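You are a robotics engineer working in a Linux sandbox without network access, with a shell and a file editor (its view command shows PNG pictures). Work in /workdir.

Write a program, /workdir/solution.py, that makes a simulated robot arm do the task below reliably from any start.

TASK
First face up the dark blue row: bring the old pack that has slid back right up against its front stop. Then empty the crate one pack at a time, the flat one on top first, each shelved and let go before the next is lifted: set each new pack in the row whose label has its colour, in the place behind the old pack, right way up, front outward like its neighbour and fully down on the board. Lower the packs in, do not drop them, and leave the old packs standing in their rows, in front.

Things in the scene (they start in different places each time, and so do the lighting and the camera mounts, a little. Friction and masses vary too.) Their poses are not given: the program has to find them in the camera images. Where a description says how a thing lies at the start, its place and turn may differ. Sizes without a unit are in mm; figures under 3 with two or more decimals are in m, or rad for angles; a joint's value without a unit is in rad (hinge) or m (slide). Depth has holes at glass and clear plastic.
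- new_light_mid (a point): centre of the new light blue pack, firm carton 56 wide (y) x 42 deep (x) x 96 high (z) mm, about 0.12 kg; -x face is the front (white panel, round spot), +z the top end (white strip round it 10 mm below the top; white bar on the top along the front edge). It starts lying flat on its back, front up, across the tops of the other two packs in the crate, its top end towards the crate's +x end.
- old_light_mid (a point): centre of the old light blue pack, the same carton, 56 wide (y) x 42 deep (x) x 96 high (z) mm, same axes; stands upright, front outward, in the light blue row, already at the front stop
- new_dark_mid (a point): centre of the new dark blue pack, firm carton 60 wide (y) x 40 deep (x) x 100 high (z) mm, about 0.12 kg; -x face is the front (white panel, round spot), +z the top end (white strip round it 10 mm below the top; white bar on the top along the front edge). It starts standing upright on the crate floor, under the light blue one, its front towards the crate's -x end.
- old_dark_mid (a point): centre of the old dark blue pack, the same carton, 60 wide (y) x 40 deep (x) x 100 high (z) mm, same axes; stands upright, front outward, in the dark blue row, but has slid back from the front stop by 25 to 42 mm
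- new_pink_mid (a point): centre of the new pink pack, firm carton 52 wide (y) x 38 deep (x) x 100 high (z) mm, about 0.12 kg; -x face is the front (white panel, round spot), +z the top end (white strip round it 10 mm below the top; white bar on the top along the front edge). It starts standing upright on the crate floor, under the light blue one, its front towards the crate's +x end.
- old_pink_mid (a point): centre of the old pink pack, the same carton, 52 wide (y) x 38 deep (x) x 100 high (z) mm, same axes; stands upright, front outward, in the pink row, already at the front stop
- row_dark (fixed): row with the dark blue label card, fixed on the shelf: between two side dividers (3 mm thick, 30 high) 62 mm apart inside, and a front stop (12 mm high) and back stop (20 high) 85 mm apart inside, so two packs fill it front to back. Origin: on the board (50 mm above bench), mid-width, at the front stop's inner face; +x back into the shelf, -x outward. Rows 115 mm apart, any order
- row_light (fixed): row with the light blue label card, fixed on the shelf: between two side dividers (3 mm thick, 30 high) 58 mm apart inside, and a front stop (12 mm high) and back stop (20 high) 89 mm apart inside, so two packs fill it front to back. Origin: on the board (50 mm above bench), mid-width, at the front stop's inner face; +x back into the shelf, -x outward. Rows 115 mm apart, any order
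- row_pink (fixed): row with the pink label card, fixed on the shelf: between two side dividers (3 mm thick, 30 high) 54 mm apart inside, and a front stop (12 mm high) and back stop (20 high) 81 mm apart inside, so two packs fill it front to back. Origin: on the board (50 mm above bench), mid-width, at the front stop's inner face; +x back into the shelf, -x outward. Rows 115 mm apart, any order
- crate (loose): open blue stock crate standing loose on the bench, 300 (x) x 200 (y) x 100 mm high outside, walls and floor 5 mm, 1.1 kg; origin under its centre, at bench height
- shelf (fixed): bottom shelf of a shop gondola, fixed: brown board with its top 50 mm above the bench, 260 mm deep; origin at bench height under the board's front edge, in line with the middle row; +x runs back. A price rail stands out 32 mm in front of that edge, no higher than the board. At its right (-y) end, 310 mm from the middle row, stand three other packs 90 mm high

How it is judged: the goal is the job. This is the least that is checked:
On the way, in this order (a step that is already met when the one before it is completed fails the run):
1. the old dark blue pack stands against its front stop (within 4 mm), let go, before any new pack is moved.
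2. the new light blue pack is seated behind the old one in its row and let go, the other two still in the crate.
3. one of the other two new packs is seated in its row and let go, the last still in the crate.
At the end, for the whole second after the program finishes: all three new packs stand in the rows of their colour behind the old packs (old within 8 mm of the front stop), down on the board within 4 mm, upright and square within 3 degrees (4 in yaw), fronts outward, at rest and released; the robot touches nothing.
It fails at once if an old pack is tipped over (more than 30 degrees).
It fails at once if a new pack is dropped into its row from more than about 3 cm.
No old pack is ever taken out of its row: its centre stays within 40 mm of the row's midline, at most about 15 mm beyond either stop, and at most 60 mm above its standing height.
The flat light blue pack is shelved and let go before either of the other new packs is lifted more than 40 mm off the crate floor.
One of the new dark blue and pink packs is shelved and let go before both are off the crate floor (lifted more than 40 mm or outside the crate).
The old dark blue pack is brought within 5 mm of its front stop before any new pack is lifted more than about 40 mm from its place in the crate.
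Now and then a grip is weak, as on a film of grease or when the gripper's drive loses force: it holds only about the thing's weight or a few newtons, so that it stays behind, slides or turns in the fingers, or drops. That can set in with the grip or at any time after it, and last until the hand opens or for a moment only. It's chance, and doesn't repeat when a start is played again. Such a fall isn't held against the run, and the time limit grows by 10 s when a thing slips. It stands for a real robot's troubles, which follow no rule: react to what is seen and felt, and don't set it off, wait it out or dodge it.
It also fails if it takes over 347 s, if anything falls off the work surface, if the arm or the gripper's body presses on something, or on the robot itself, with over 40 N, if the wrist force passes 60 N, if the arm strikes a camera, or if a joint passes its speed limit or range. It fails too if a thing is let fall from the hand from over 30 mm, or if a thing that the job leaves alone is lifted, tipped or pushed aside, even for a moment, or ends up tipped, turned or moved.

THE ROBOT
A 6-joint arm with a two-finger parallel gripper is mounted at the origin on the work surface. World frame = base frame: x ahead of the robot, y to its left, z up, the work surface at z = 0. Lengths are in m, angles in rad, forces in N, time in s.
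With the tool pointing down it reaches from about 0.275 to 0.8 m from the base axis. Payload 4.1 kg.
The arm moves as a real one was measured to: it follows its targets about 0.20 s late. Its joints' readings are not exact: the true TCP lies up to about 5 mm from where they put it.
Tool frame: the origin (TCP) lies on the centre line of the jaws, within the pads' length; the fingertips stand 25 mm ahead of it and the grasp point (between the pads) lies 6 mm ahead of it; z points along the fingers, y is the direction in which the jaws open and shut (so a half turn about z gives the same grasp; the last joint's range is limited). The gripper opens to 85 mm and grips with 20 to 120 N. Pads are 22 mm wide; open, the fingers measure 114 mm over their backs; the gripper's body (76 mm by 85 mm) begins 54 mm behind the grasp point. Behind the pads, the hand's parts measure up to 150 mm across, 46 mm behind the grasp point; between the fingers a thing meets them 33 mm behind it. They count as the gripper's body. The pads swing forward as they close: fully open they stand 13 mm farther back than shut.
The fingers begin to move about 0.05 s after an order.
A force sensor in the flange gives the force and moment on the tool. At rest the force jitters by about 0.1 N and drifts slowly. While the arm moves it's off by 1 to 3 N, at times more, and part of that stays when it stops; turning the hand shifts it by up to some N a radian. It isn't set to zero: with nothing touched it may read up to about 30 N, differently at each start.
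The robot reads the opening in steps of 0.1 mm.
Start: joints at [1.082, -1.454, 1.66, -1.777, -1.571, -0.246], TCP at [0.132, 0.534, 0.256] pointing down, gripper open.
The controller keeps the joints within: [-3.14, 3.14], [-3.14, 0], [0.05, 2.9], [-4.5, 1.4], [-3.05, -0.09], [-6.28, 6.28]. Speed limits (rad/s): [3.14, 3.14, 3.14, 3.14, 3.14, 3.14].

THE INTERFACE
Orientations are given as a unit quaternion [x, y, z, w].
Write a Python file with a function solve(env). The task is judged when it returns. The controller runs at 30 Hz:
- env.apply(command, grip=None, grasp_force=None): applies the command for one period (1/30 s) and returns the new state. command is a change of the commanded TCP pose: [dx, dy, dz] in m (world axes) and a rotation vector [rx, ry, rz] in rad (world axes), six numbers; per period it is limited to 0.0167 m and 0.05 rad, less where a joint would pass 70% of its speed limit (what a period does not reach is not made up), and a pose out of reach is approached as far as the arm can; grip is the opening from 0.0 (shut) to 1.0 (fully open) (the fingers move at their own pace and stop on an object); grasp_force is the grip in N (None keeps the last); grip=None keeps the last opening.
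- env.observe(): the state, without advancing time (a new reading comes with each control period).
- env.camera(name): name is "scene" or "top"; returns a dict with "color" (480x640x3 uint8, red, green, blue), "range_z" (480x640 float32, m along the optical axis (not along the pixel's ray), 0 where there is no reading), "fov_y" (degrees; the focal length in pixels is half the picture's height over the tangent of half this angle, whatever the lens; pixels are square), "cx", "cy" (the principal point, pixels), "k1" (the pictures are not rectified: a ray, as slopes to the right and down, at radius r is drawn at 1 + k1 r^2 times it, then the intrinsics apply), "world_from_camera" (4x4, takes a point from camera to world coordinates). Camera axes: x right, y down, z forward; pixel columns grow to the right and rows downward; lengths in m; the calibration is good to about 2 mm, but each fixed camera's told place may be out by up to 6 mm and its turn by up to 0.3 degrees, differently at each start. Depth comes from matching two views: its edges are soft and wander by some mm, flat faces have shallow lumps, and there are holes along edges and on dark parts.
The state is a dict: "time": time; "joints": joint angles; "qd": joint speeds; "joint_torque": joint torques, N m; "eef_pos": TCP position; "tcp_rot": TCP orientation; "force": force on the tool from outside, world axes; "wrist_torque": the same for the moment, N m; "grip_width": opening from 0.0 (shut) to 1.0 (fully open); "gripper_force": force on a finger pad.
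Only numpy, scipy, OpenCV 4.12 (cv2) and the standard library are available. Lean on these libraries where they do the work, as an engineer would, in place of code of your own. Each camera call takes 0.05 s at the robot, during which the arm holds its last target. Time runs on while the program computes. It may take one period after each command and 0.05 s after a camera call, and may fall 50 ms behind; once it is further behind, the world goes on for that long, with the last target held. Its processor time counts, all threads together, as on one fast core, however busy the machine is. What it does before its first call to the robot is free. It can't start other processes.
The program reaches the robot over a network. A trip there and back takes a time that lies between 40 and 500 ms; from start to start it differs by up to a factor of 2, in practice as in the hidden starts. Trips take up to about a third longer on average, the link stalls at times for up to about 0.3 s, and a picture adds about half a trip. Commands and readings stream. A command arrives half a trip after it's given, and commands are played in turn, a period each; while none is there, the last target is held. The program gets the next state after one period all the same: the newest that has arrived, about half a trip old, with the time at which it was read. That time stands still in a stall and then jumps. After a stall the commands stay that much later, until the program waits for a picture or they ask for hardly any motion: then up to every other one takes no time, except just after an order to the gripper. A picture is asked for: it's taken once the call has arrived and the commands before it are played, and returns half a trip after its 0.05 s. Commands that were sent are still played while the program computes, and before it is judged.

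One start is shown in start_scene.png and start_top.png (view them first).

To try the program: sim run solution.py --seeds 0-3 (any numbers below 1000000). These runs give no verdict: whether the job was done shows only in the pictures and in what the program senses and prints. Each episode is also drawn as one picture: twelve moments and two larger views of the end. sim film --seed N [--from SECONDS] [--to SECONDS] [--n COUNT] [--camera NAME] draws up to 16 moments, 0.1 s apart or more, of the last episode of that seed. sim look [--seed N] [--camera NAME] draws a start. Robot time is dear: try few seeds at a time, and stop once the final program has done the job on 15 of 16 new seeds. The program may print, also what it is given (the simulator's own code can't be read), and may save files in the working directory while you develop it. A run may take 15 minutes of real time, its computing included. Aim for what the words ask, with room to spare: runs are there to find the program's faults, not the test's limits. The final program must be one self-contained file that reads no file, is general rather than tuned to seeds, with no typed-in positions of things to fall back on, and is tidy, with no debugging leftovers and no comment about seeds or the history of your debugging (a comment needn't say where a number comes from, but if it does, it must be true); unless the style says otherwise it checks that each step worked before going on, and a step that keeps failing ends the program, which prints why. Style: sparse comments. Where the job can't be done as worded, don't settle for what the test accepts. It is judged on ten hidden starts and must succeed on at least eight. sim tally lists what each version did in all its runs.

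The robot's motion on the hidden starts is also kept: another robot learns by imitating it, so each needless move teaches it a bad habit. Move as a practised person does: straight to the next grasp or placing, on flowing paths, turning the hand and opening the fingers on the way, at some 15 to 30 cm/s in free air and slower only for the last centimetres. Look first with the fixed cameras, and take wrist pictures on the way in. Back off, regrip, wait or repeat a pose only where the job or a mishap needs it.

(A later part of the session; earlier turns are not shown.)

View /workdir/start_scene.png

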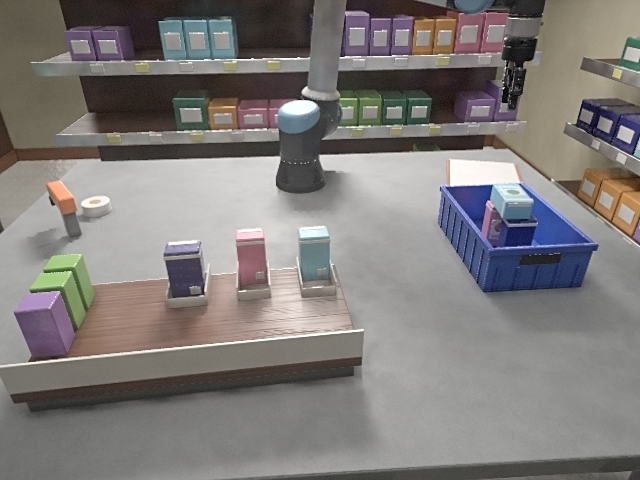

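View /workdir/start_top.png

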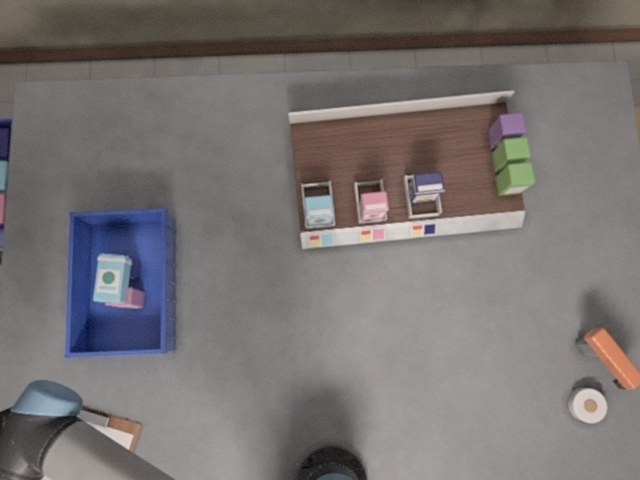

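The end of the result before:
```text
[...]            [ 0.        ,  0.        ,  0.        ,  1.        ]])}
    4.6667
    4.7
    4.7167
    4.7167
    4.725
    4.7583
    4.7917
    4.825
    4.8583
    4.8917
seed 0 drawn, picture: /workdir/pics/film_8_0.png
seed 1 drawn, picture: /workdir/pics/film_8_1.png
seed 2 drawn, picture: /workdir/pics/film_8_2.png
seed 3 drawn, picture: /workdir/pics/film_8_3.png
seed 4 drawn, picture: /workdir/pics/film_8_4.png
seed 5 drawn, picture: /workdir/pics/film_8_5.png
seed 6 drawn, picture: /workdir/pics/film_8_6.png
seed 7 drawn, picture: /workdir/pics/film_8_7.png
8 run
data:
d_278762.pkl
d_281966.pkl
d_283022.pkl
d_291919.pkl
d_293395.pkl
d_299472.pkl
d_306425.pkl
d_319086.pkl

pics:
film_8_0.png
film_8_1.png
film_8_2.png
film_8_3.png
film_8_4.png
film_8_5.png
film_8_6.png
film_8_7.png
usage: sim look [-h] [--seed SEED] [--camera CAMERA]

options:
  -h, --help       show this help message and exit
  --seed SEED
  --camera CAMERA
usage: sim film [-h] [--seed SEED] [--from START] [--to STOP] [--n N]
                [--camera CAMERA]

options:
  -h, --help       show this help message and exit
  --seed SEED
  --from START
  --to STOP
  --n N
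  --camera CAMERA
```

```bash
cd /workdir/data; i=0; for n in 299472 281966 293395 306425 283022 291919 319086 278762; do mv d_$n.pkl s$i.pkl; i=$((i+1)); done; cd ..; python3 -c "import matplotlib; print(1)"; python3 -c "import mujoco"; cat > v.py <<'E'
import pickle,numpy as np,cv2
D=[pickle.load(open(f'data/s{i}.pkl','rb')) for i in range(8)]
for n in('top','scene'):
    im=np.vstack([np.hstack([D[r*3+c][n+'0']['color'] if r*3+c<8 else D[0][n+'1']['color'] for c in range(3)]) for r in range(3)])
    cv2.imwrite(f'all_{n}.png',im[...,::-1])
E
python3 v.py
```

View /workdir/all_top.png

View /workdir/all_scene.png

View /workdir/pics/film_8_0.png

```text
Traceback (most recent call last):
  File "<string>", line 1, in <module>
    import matplotlib; print(1)
    ^^^^^^^^^^^^^^^^^
ModuleNotFoundError: No module named 'matplotlib'
```

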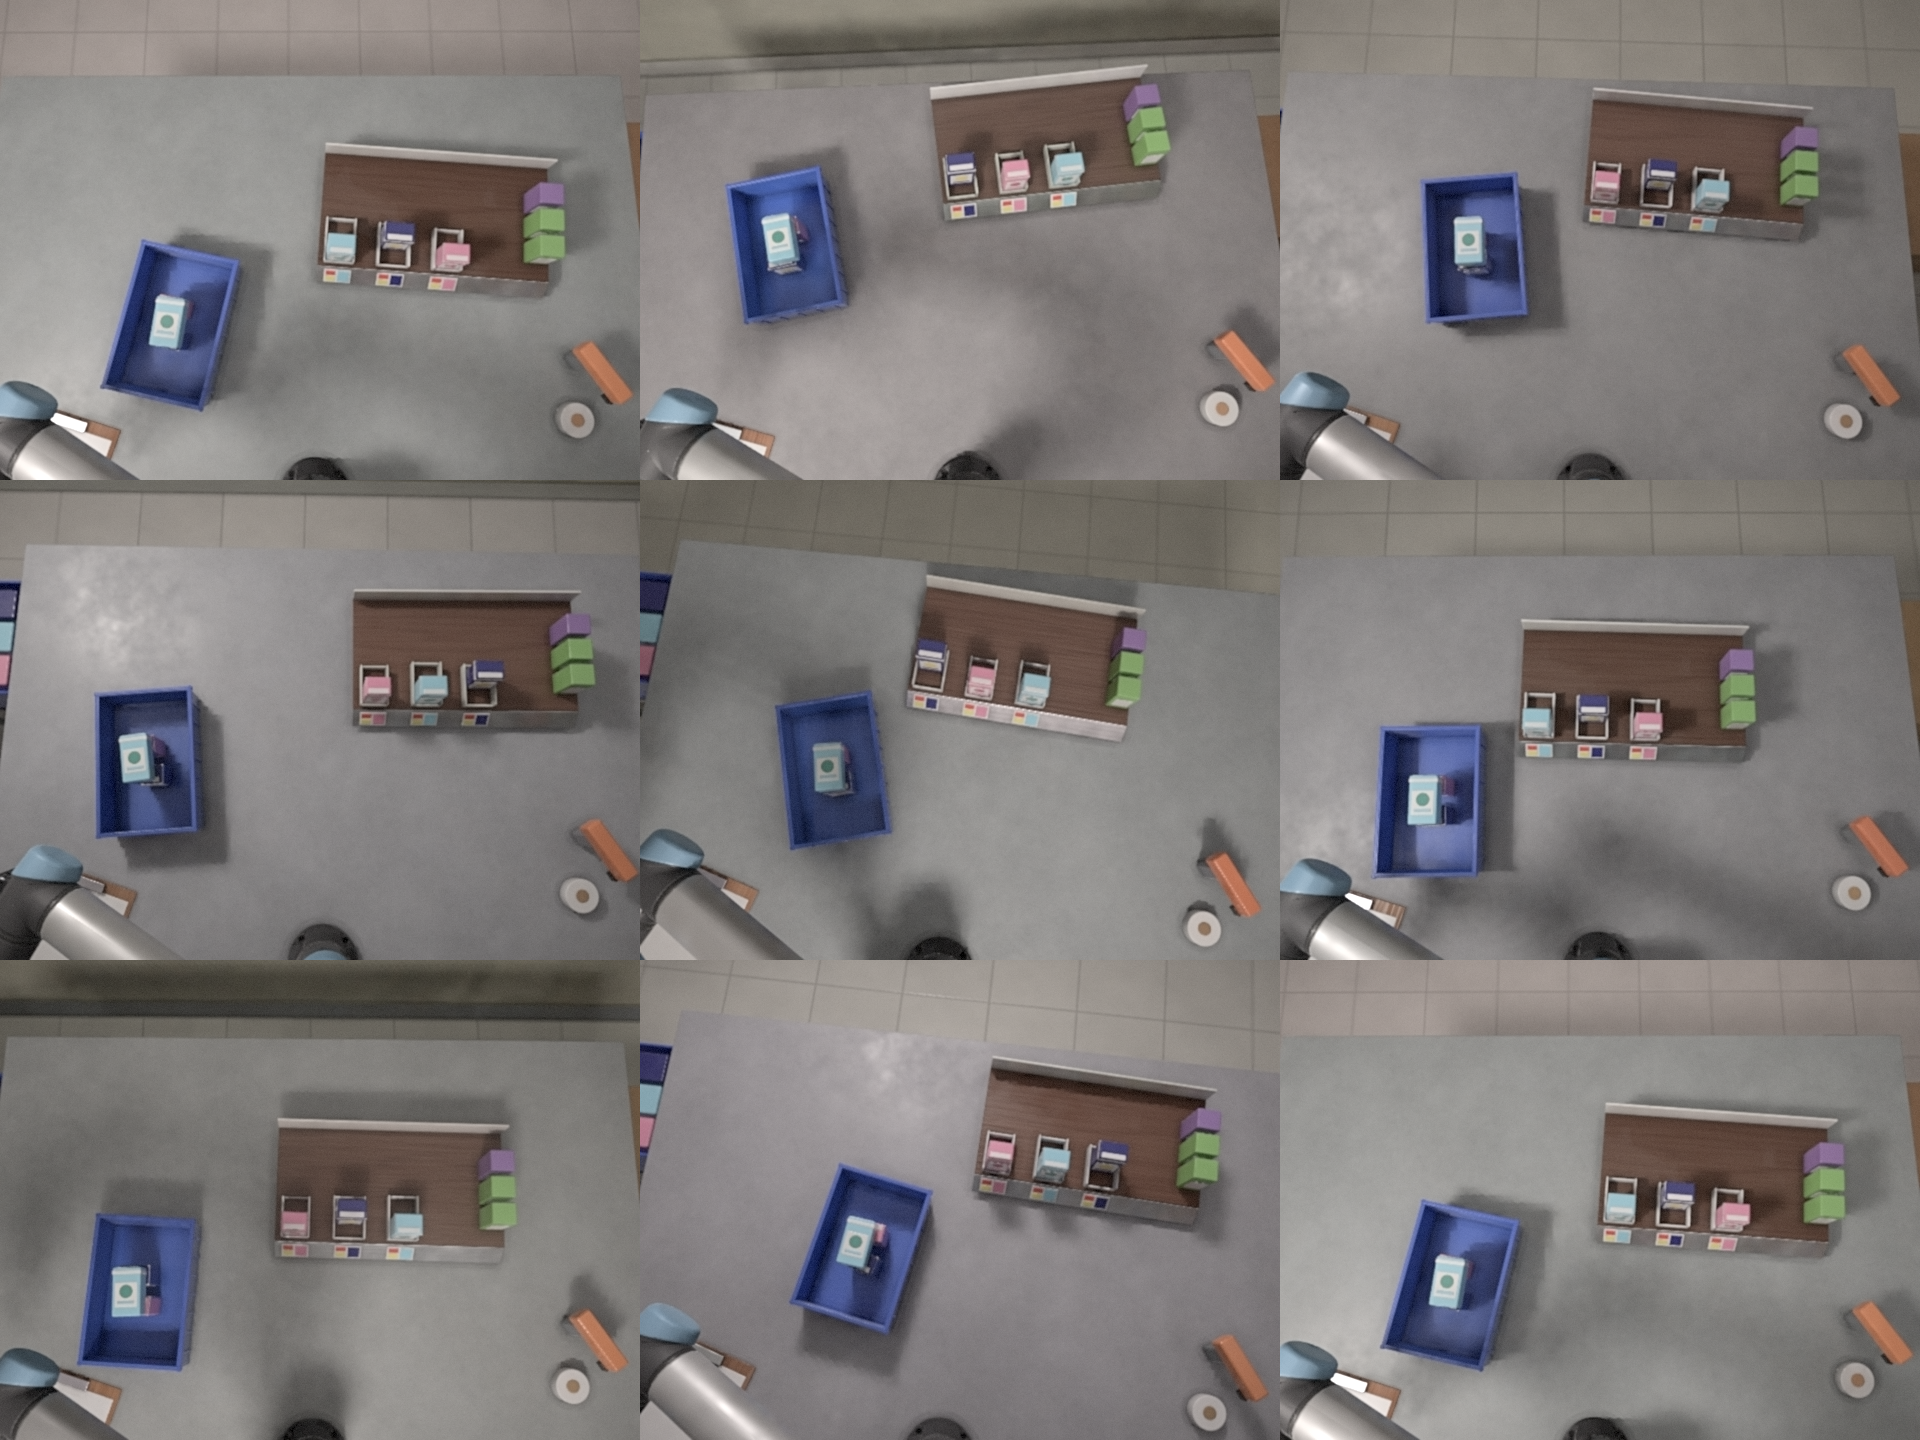

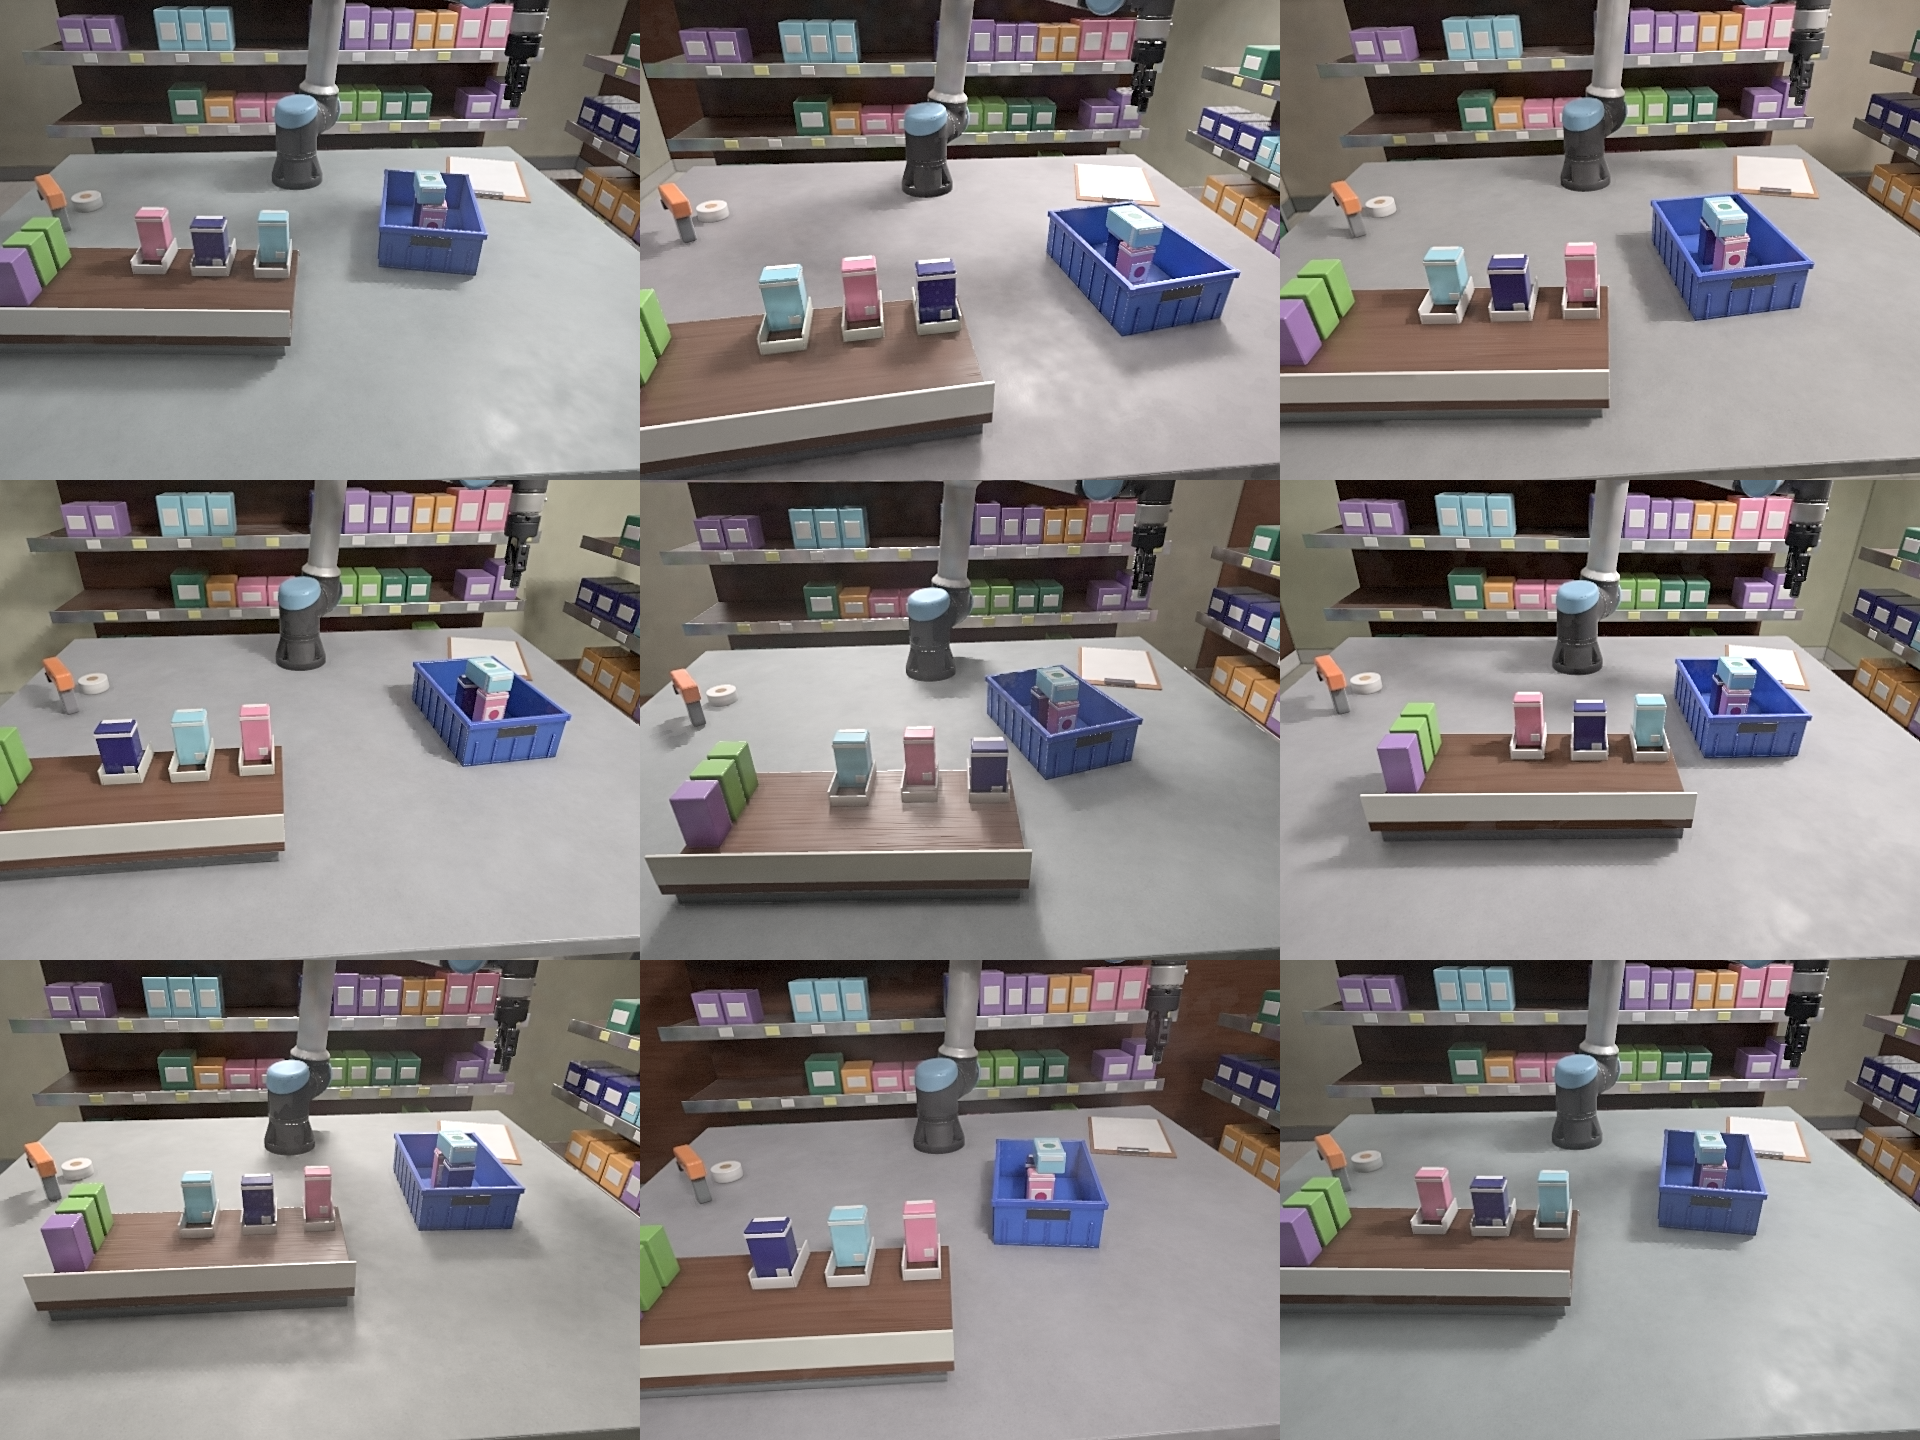

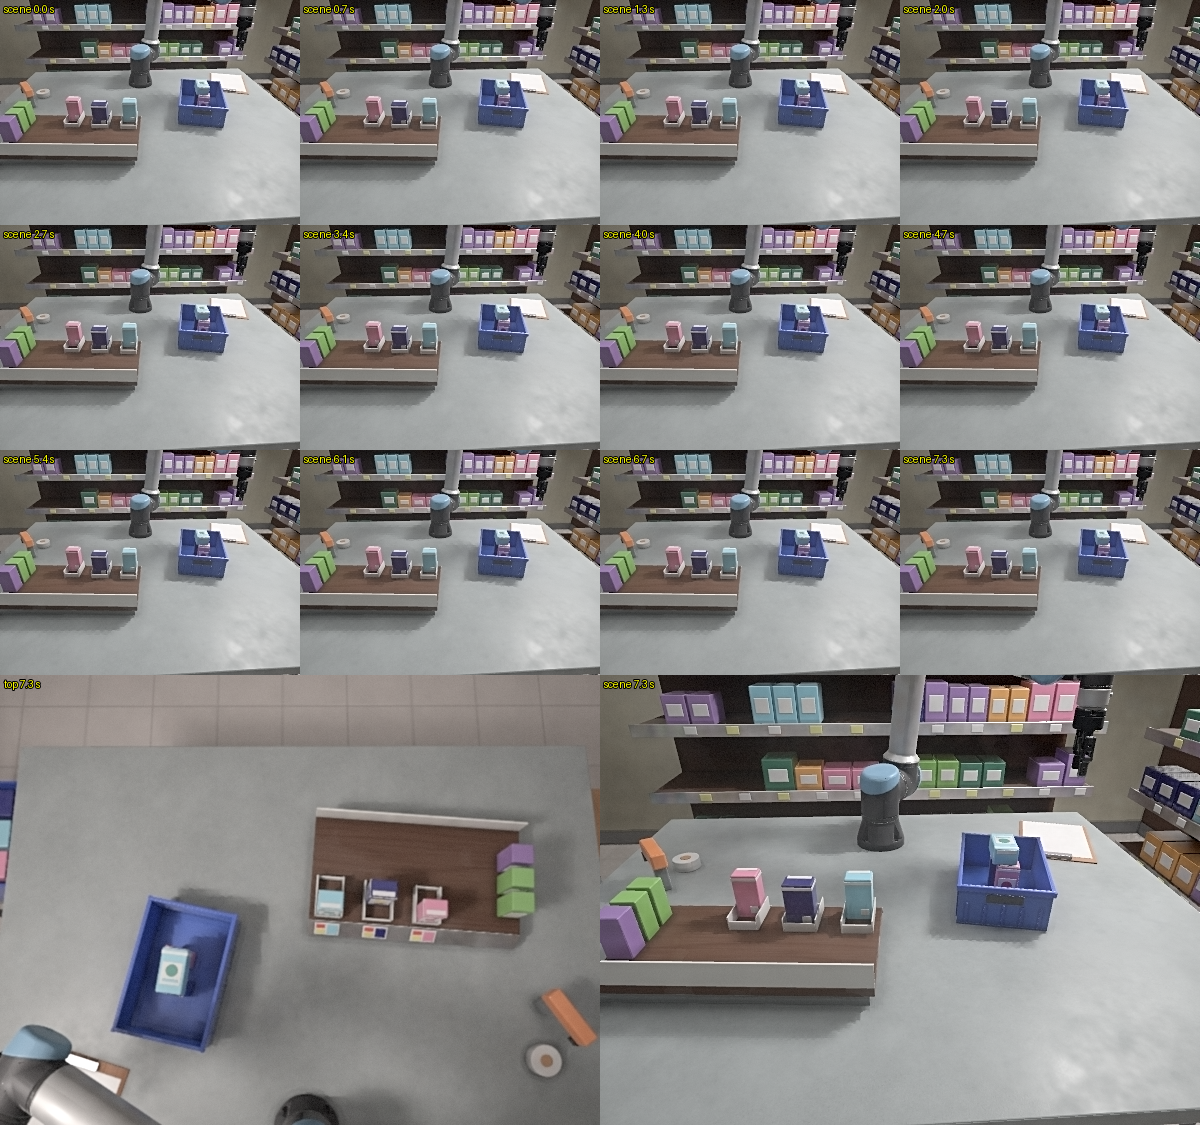

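```bash
cd /workdir; cat > util.py <<'E'
import pickle,numpy as np,cv2
def load(i): return pickle.load(open(f'data/s{i}.pkl','rb'))
def cloud(c):
    f=240/np.tan(np.radians(c['fov_y'])/2)
    u,v=np.meshgrid(np.arange(640),np.arange(480))
    xd=(u-c['cx'])/f; yd=(v-c['cy'])/f
    x,y=xd,yd
    for _ in range(4):
        s=1+c['k1']*(x*x+y*y); x=xd/s;y=yd/s
    z=c['range_z'].astype(float).copy(); z[z==0]=np.nan
    T=c['world_from_camera']
    return np.stack([x*z,y*z,z],-1)@T[:3,:3].T+T[:3,3]
E
cat > v.py <<'E'
from util import *
d=load(3)
rows=[]
for n,(x,y) in [('top',(345,150)),('top',(70,220)),('scene',(90,200)),('scene',(410,160))]:
    r=[]
    c=d[n+'0']
    r.append(c['color'][y:y+110,x:x+180,::-1])
    for k in '01':
        P=cloud(d[n+k]); h=cv2.applyColorMap(np.clip(np.nan_to_num(P[...,2])/0.17*255,0,255).astype('u1'),cv2.COLORMAP_TURBO); h[np.isnan(P[...,2])]=0
        r.append(h[y:y+110,x:x+180])
    rows.append(np.hstack(r))
cv2.imwrite('o.png',cv2.resize(np.vstack(rows),None,fx=3.5,fy=3.5,interpolation=cv2.INTER_NEAREST))
for i in range(8):
    d=load(i)
    for n in('top0','top1','scene0','scene1'):
        P=cloud(d[n]).reshape(-1,3); P=P[(abs(P[:,2])<.02)&(P[:,0]>.15)&(P[:,0]<.85)&(abs(P[:,1])<.5)]
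        for _ in range(4):
            A=np.c_[P[:,0]-.5,P[:,1],np.ones(len(P))]; w=np.linalg.lstsq(A,P[:,2],rcond=None)[0]; r=P[:,2]-A@w; P=P[abs(r)<3*r.std()]
        print(i,n,np.round(w*1000,1),round(r.std()*1000,2))
E
python3 v.py
```

View /workdir/o.png

```text
0 top0 [-1.5  3.4  5.2] 3.17
0 top1 [-1.4  2.9  5.3] 3.15
0 scene0 [-3.6  3.8  7.2] 1.63
0 scene1 [-3.9  3.8  7.2] 1.73
1 top0 [ 0.4  6.8 -4.8] 3.2
1 top1 [ 0.5  7.3 -4.9] 3.2
1 scene0 [ 1.6  2.7 -2.2] 1.74
1 scene1 [ 2.   1.9 -2.2] 1.76
2 top0 [3.7 1.5 5.6] 3.16
2 top1 [3.5 1.3 5.6] 3.13
2 scene0 [ 0.9  5.4 -5.2] 1.93
2 scene1 [ 1.9  5.1 -5.4] 1.98
3 top0 [-1.  -1.7  4.3] 3.15
3 top1 [-1.7 -1.1  4.3] 3.16
3 scene0 [ 2.1 -1.9 -3.1] 1.73
3 scene1 [ 2.5 -1.8 -3.2] 1.71
4 top0 [-2.3  1.4  2.9] 3.25
4 top1 [-1.7  1.   2.9] 3.2
4 scene0 [-2.2  0.6  3.1] 1.82
4 scene1 [-2.2  1.1  3.2] 1.83
5 top0 [-1.4  2.4 -5.6] 3.25
5 top1 [-1.2  2.3 -5.5] 3.26
5 scene0 [-2.3 -1.5  2.3] 1.66
5 scene1 [-2.6 -1.9  2.3] 1.69
6 top0 [-0.6 -2.4 -0.4] 3.31
6 top1 [-0.6 -2.7 -0.4] 3.33
6 scene0 [ 1.8  0.2 -1.9] 1.67
6 scene1 [ 2.2  0.  -1.9] 1.65
7 top0 [2.6 0.1 0.6] 3.16
7 top1 [2.4 0.1 0.4] 3.13
7 scene0 [-1.8  0.8  3.8] 1.8
7 scene1 [-2.3  0.7  4. ] 1.79
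```

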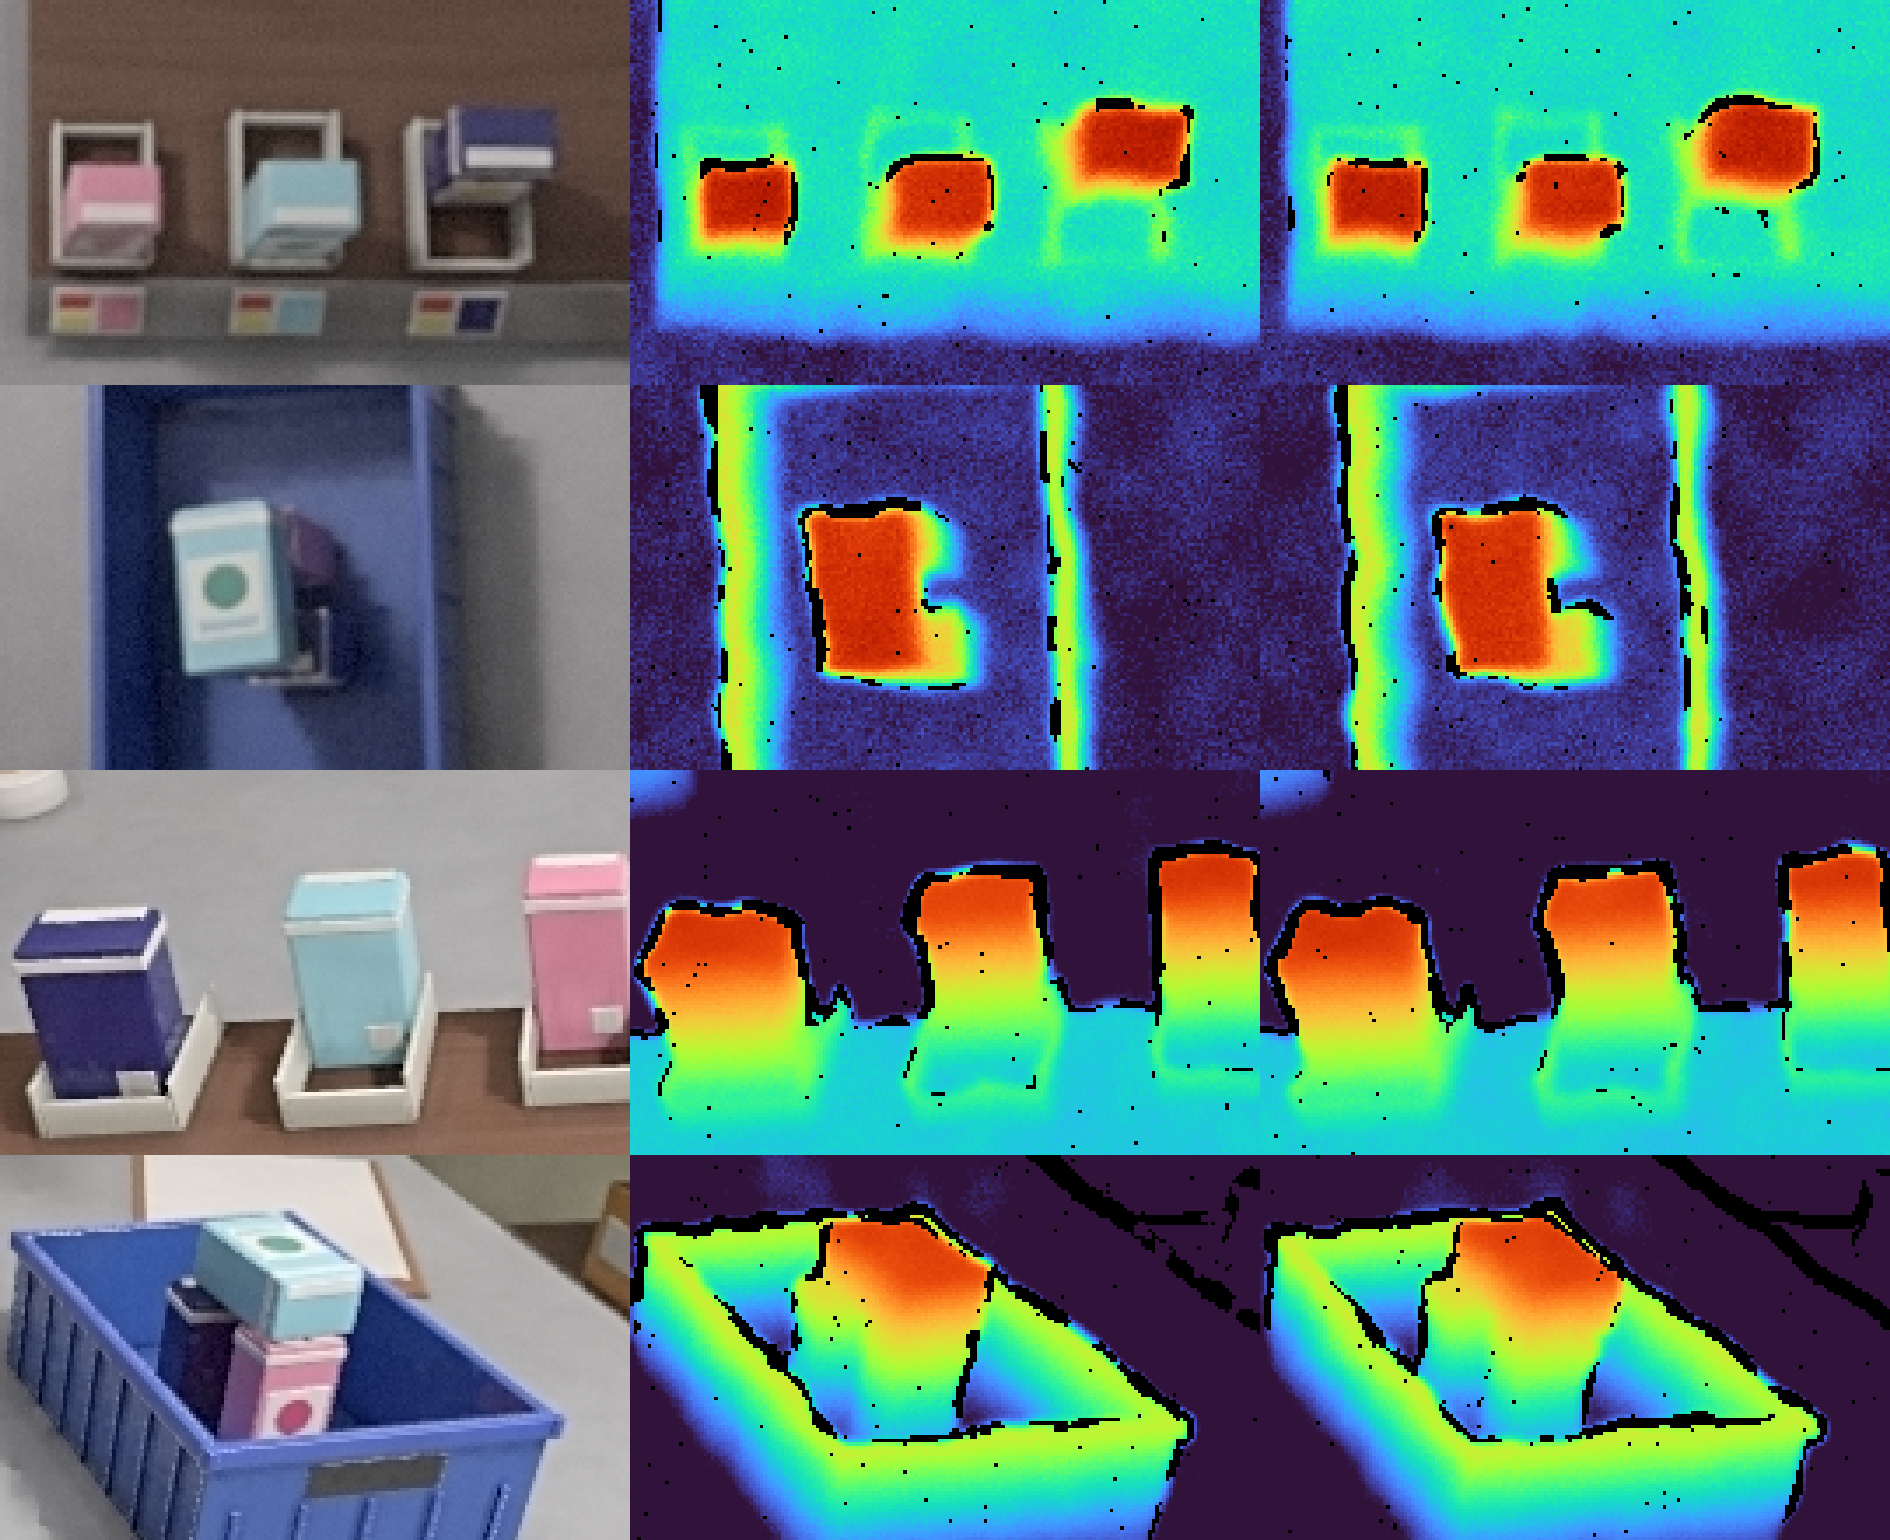

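```bash
cd /workdir; cat > v.py <<'E'
from util import *
from scipy.spatial.transform import Rotation as Ro
s=load(0)['state']
def fk(q,d,a):
    T=np.eye(4); al=[np.pi/2,0,0,np.pi/2,-np.pi/2,0]
    for i in range(6):
        c,s_=np.cos(q[i]),np.sin(q[i]);ca,sa=np.cos(al[i]),np.sin(al[i])
        T=T@np.array([[c,-s_*ca,s_*sa,a[i]*c],[s_,c*ca,-c*sa,a[i]*s_],[0,sa,ca,d[i]],[0,0,0,1]])
    return T
print(fk(s['joints'],[.1625,0,0,.1333,.0997,.0996],[0,-.425,-.3922,0,0,0]).round(4))
print(fk(s['joints'],[.163,0,0,.134,.1,.1],[0,-.425,-.392,0,0,0]).round(4))
print(s['eef_pos'],Ro.from_quat(s['tcp_rot']).as_matrix().round(4))
def av(i,n): d=load(i); return np.mean([d[n+k]['color'] for k in '012'],0).astype('u1')[...,::-1]
ims=[av(1,'scene')[195:295,450:550],av(1,'scene')[250:350,180:280],av(1,'scene')[250:350,250:350],av(1,'top')[195:295,90:190],av(1,'top')[130:230,295:395],av(7,'scene')[165:265,360:460]]
cv2.imwrite('o.png',cv2.resize(np.vstack([np.hstack(ims[:3]),np.hstack(ims[3:])]),None,fx=6,fy=6,interpolation=cv2.INTER_CUBIC))
d=load(1)
for n in('scene','top'):
  Z=[cv2.blur(np.nan_to_num(cloud(d[n+k])[360:440,400:600,2] if n=='scene' else cloud(d[n+k])[260:400,250:500,2]),(7,7)) for k in '012']
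  print(n,[z.std() for z in Z],np.corrcoef([z.ravel() for z in Z]).round(2), cv2.blur(Z[0],(25,40)).std())
E
python3 v.py
cat > e1.py <<'E'
import numpy as np, pickle
from scipy.spatial.transform import Rotation as Ro
def solve(env):
    s=env.observe(); log=[]; out={}
    cur=[s['eef_pos'].copy(),Ro.from_quat(s['tcp_rot'])]
    def go(p,R,n,grip=None):
        dp=np.array(p)-cur[0]; dr=(R*cur[1].inv()).as_rotvec()
        u=np.linspace(0,1,n+1); u=u**3*(10-15*u+6*u*u)
        for k,w in enumerate(list(np.diff(u))+[0]*35):
            s=env.apply(np.r_[dp*w,dr*w],grip=grip); log.append((cur[0]+dp*u[min(k+1,n)],s))
        cur[:]=[np.array(p),R]
        print((s['eef_pos']-p)*1000,s['force'],s['wrist_torque'],s['joints'],s['grip_width'])
    def snap(k): out[k]=dict(top=env.camera('top'),scene=env.camera('scene'),state=env.observe())
    D=Ro.from_matrix(np.diag([1.,-1,-1]))
    snap(0)
    go([.64,-.05,.20],D,100);snap(1)
    go([.64,-.17,.20],D,40,.66);snap(2)
    go([.64,-.17,.22],Ro.from_euler('y',-35,degrees=True)*D,40);snap(3)
    go([.48,.33,.2],Ro.from_euler('y',50,degrees=True)*D,100,1.);snap(4)
    out['log']=log
    pickle.dump(out,open('data/e1.pkl','wb'))
E
sim run e1.py --seeds 1
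```

View /workdir/o.png

```text
[[-0.9707  0.2404  0.     -0.1328]
 [ 0.2404  0.9707  0.     -0.5334]
 [ 0.      0.     -1.      0.4046]
 [ 0.      0.      0.      1.    ]]
[[-0.9707  0.2404  0.     -0.1322]
 [ 0.2404  0.9707  0.     -0.5339]
 [ 0.      0.     -1.      0.4047]
 [ 0.      0.      0.      1.    ]]
[0.13221579 0.5338506  0.25630186] [[ 0.2404  0.9707 -0.    ]
 [ 0.9707 -0.2404 -0.    ]
 [-0.      0.     -1.    ]]
scene [np.float64(0.0010405034973695764), np.float64(0.0012046018472355593), np.float64(0.001203065356386162)] [[1.   0.71 0.7 ]
 [0.71 1.   0.78]
 [0.7  0.78 1.  ]] 0.000508037318305778
top [np.float64(0.0019128006686104006), np.float64(0.0018531150286104517), np.float64(0.0017588390232955423)] [[1.   0.73 0.71]
 [0.73 1.   0.71]
 [0.71 0.71 1.  ]] 0.0013988876252333915
seed 1: ran (21.48 s)
  peaks (forces smoothed over 0.04 s; joint_speed as a share of its limit): {'wrist_N': 0.7, 'joint_speed': 0.34}
  printed:
    [-0.0034935   0.0031665  -0.00336206] [-3.10594161 -4.87621586 -1.91055097] [-0.00516687  0.04444593 -0.09471423] [-0.288252 -1.205064  1.493472 -1.859208 -1.570788 -0.288264] 0.9996955503512881
    [-0.00385255  0.00278073  0.00071821] [-3.52537316 -4.63513818 -2.12046755] [ 0.00711242  0.05554725 -0.0860665 ] [-0.463392 -1.157976  1.426224 -1.839048 -1.5708   -0.463404] 0.6604918032786885
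    [-0.00144161  0.00257976 -0.00919833] [-4.25465688 -4.82477394 -3.82129288] [ 0.05329186  0.97085317 -0.09316262] [-0.586956 -1.361568  1.913748 -2.650776 -1.247544 -0.498912] 0.6604918032786885
    [-0.00524285  0.00107791  0.00106131] [-0.46156686 -5.85706658 -1.4041639 ] [-0.0623658  -1.23419549 -0.03021086] [ 0.277164 -0.851064  0.972708 -0.839004 -1.359624  0.180864] 0.9996955503512881
seed 1 drawn, picture: /workdir/pics/film_9_1.png
1 run
```

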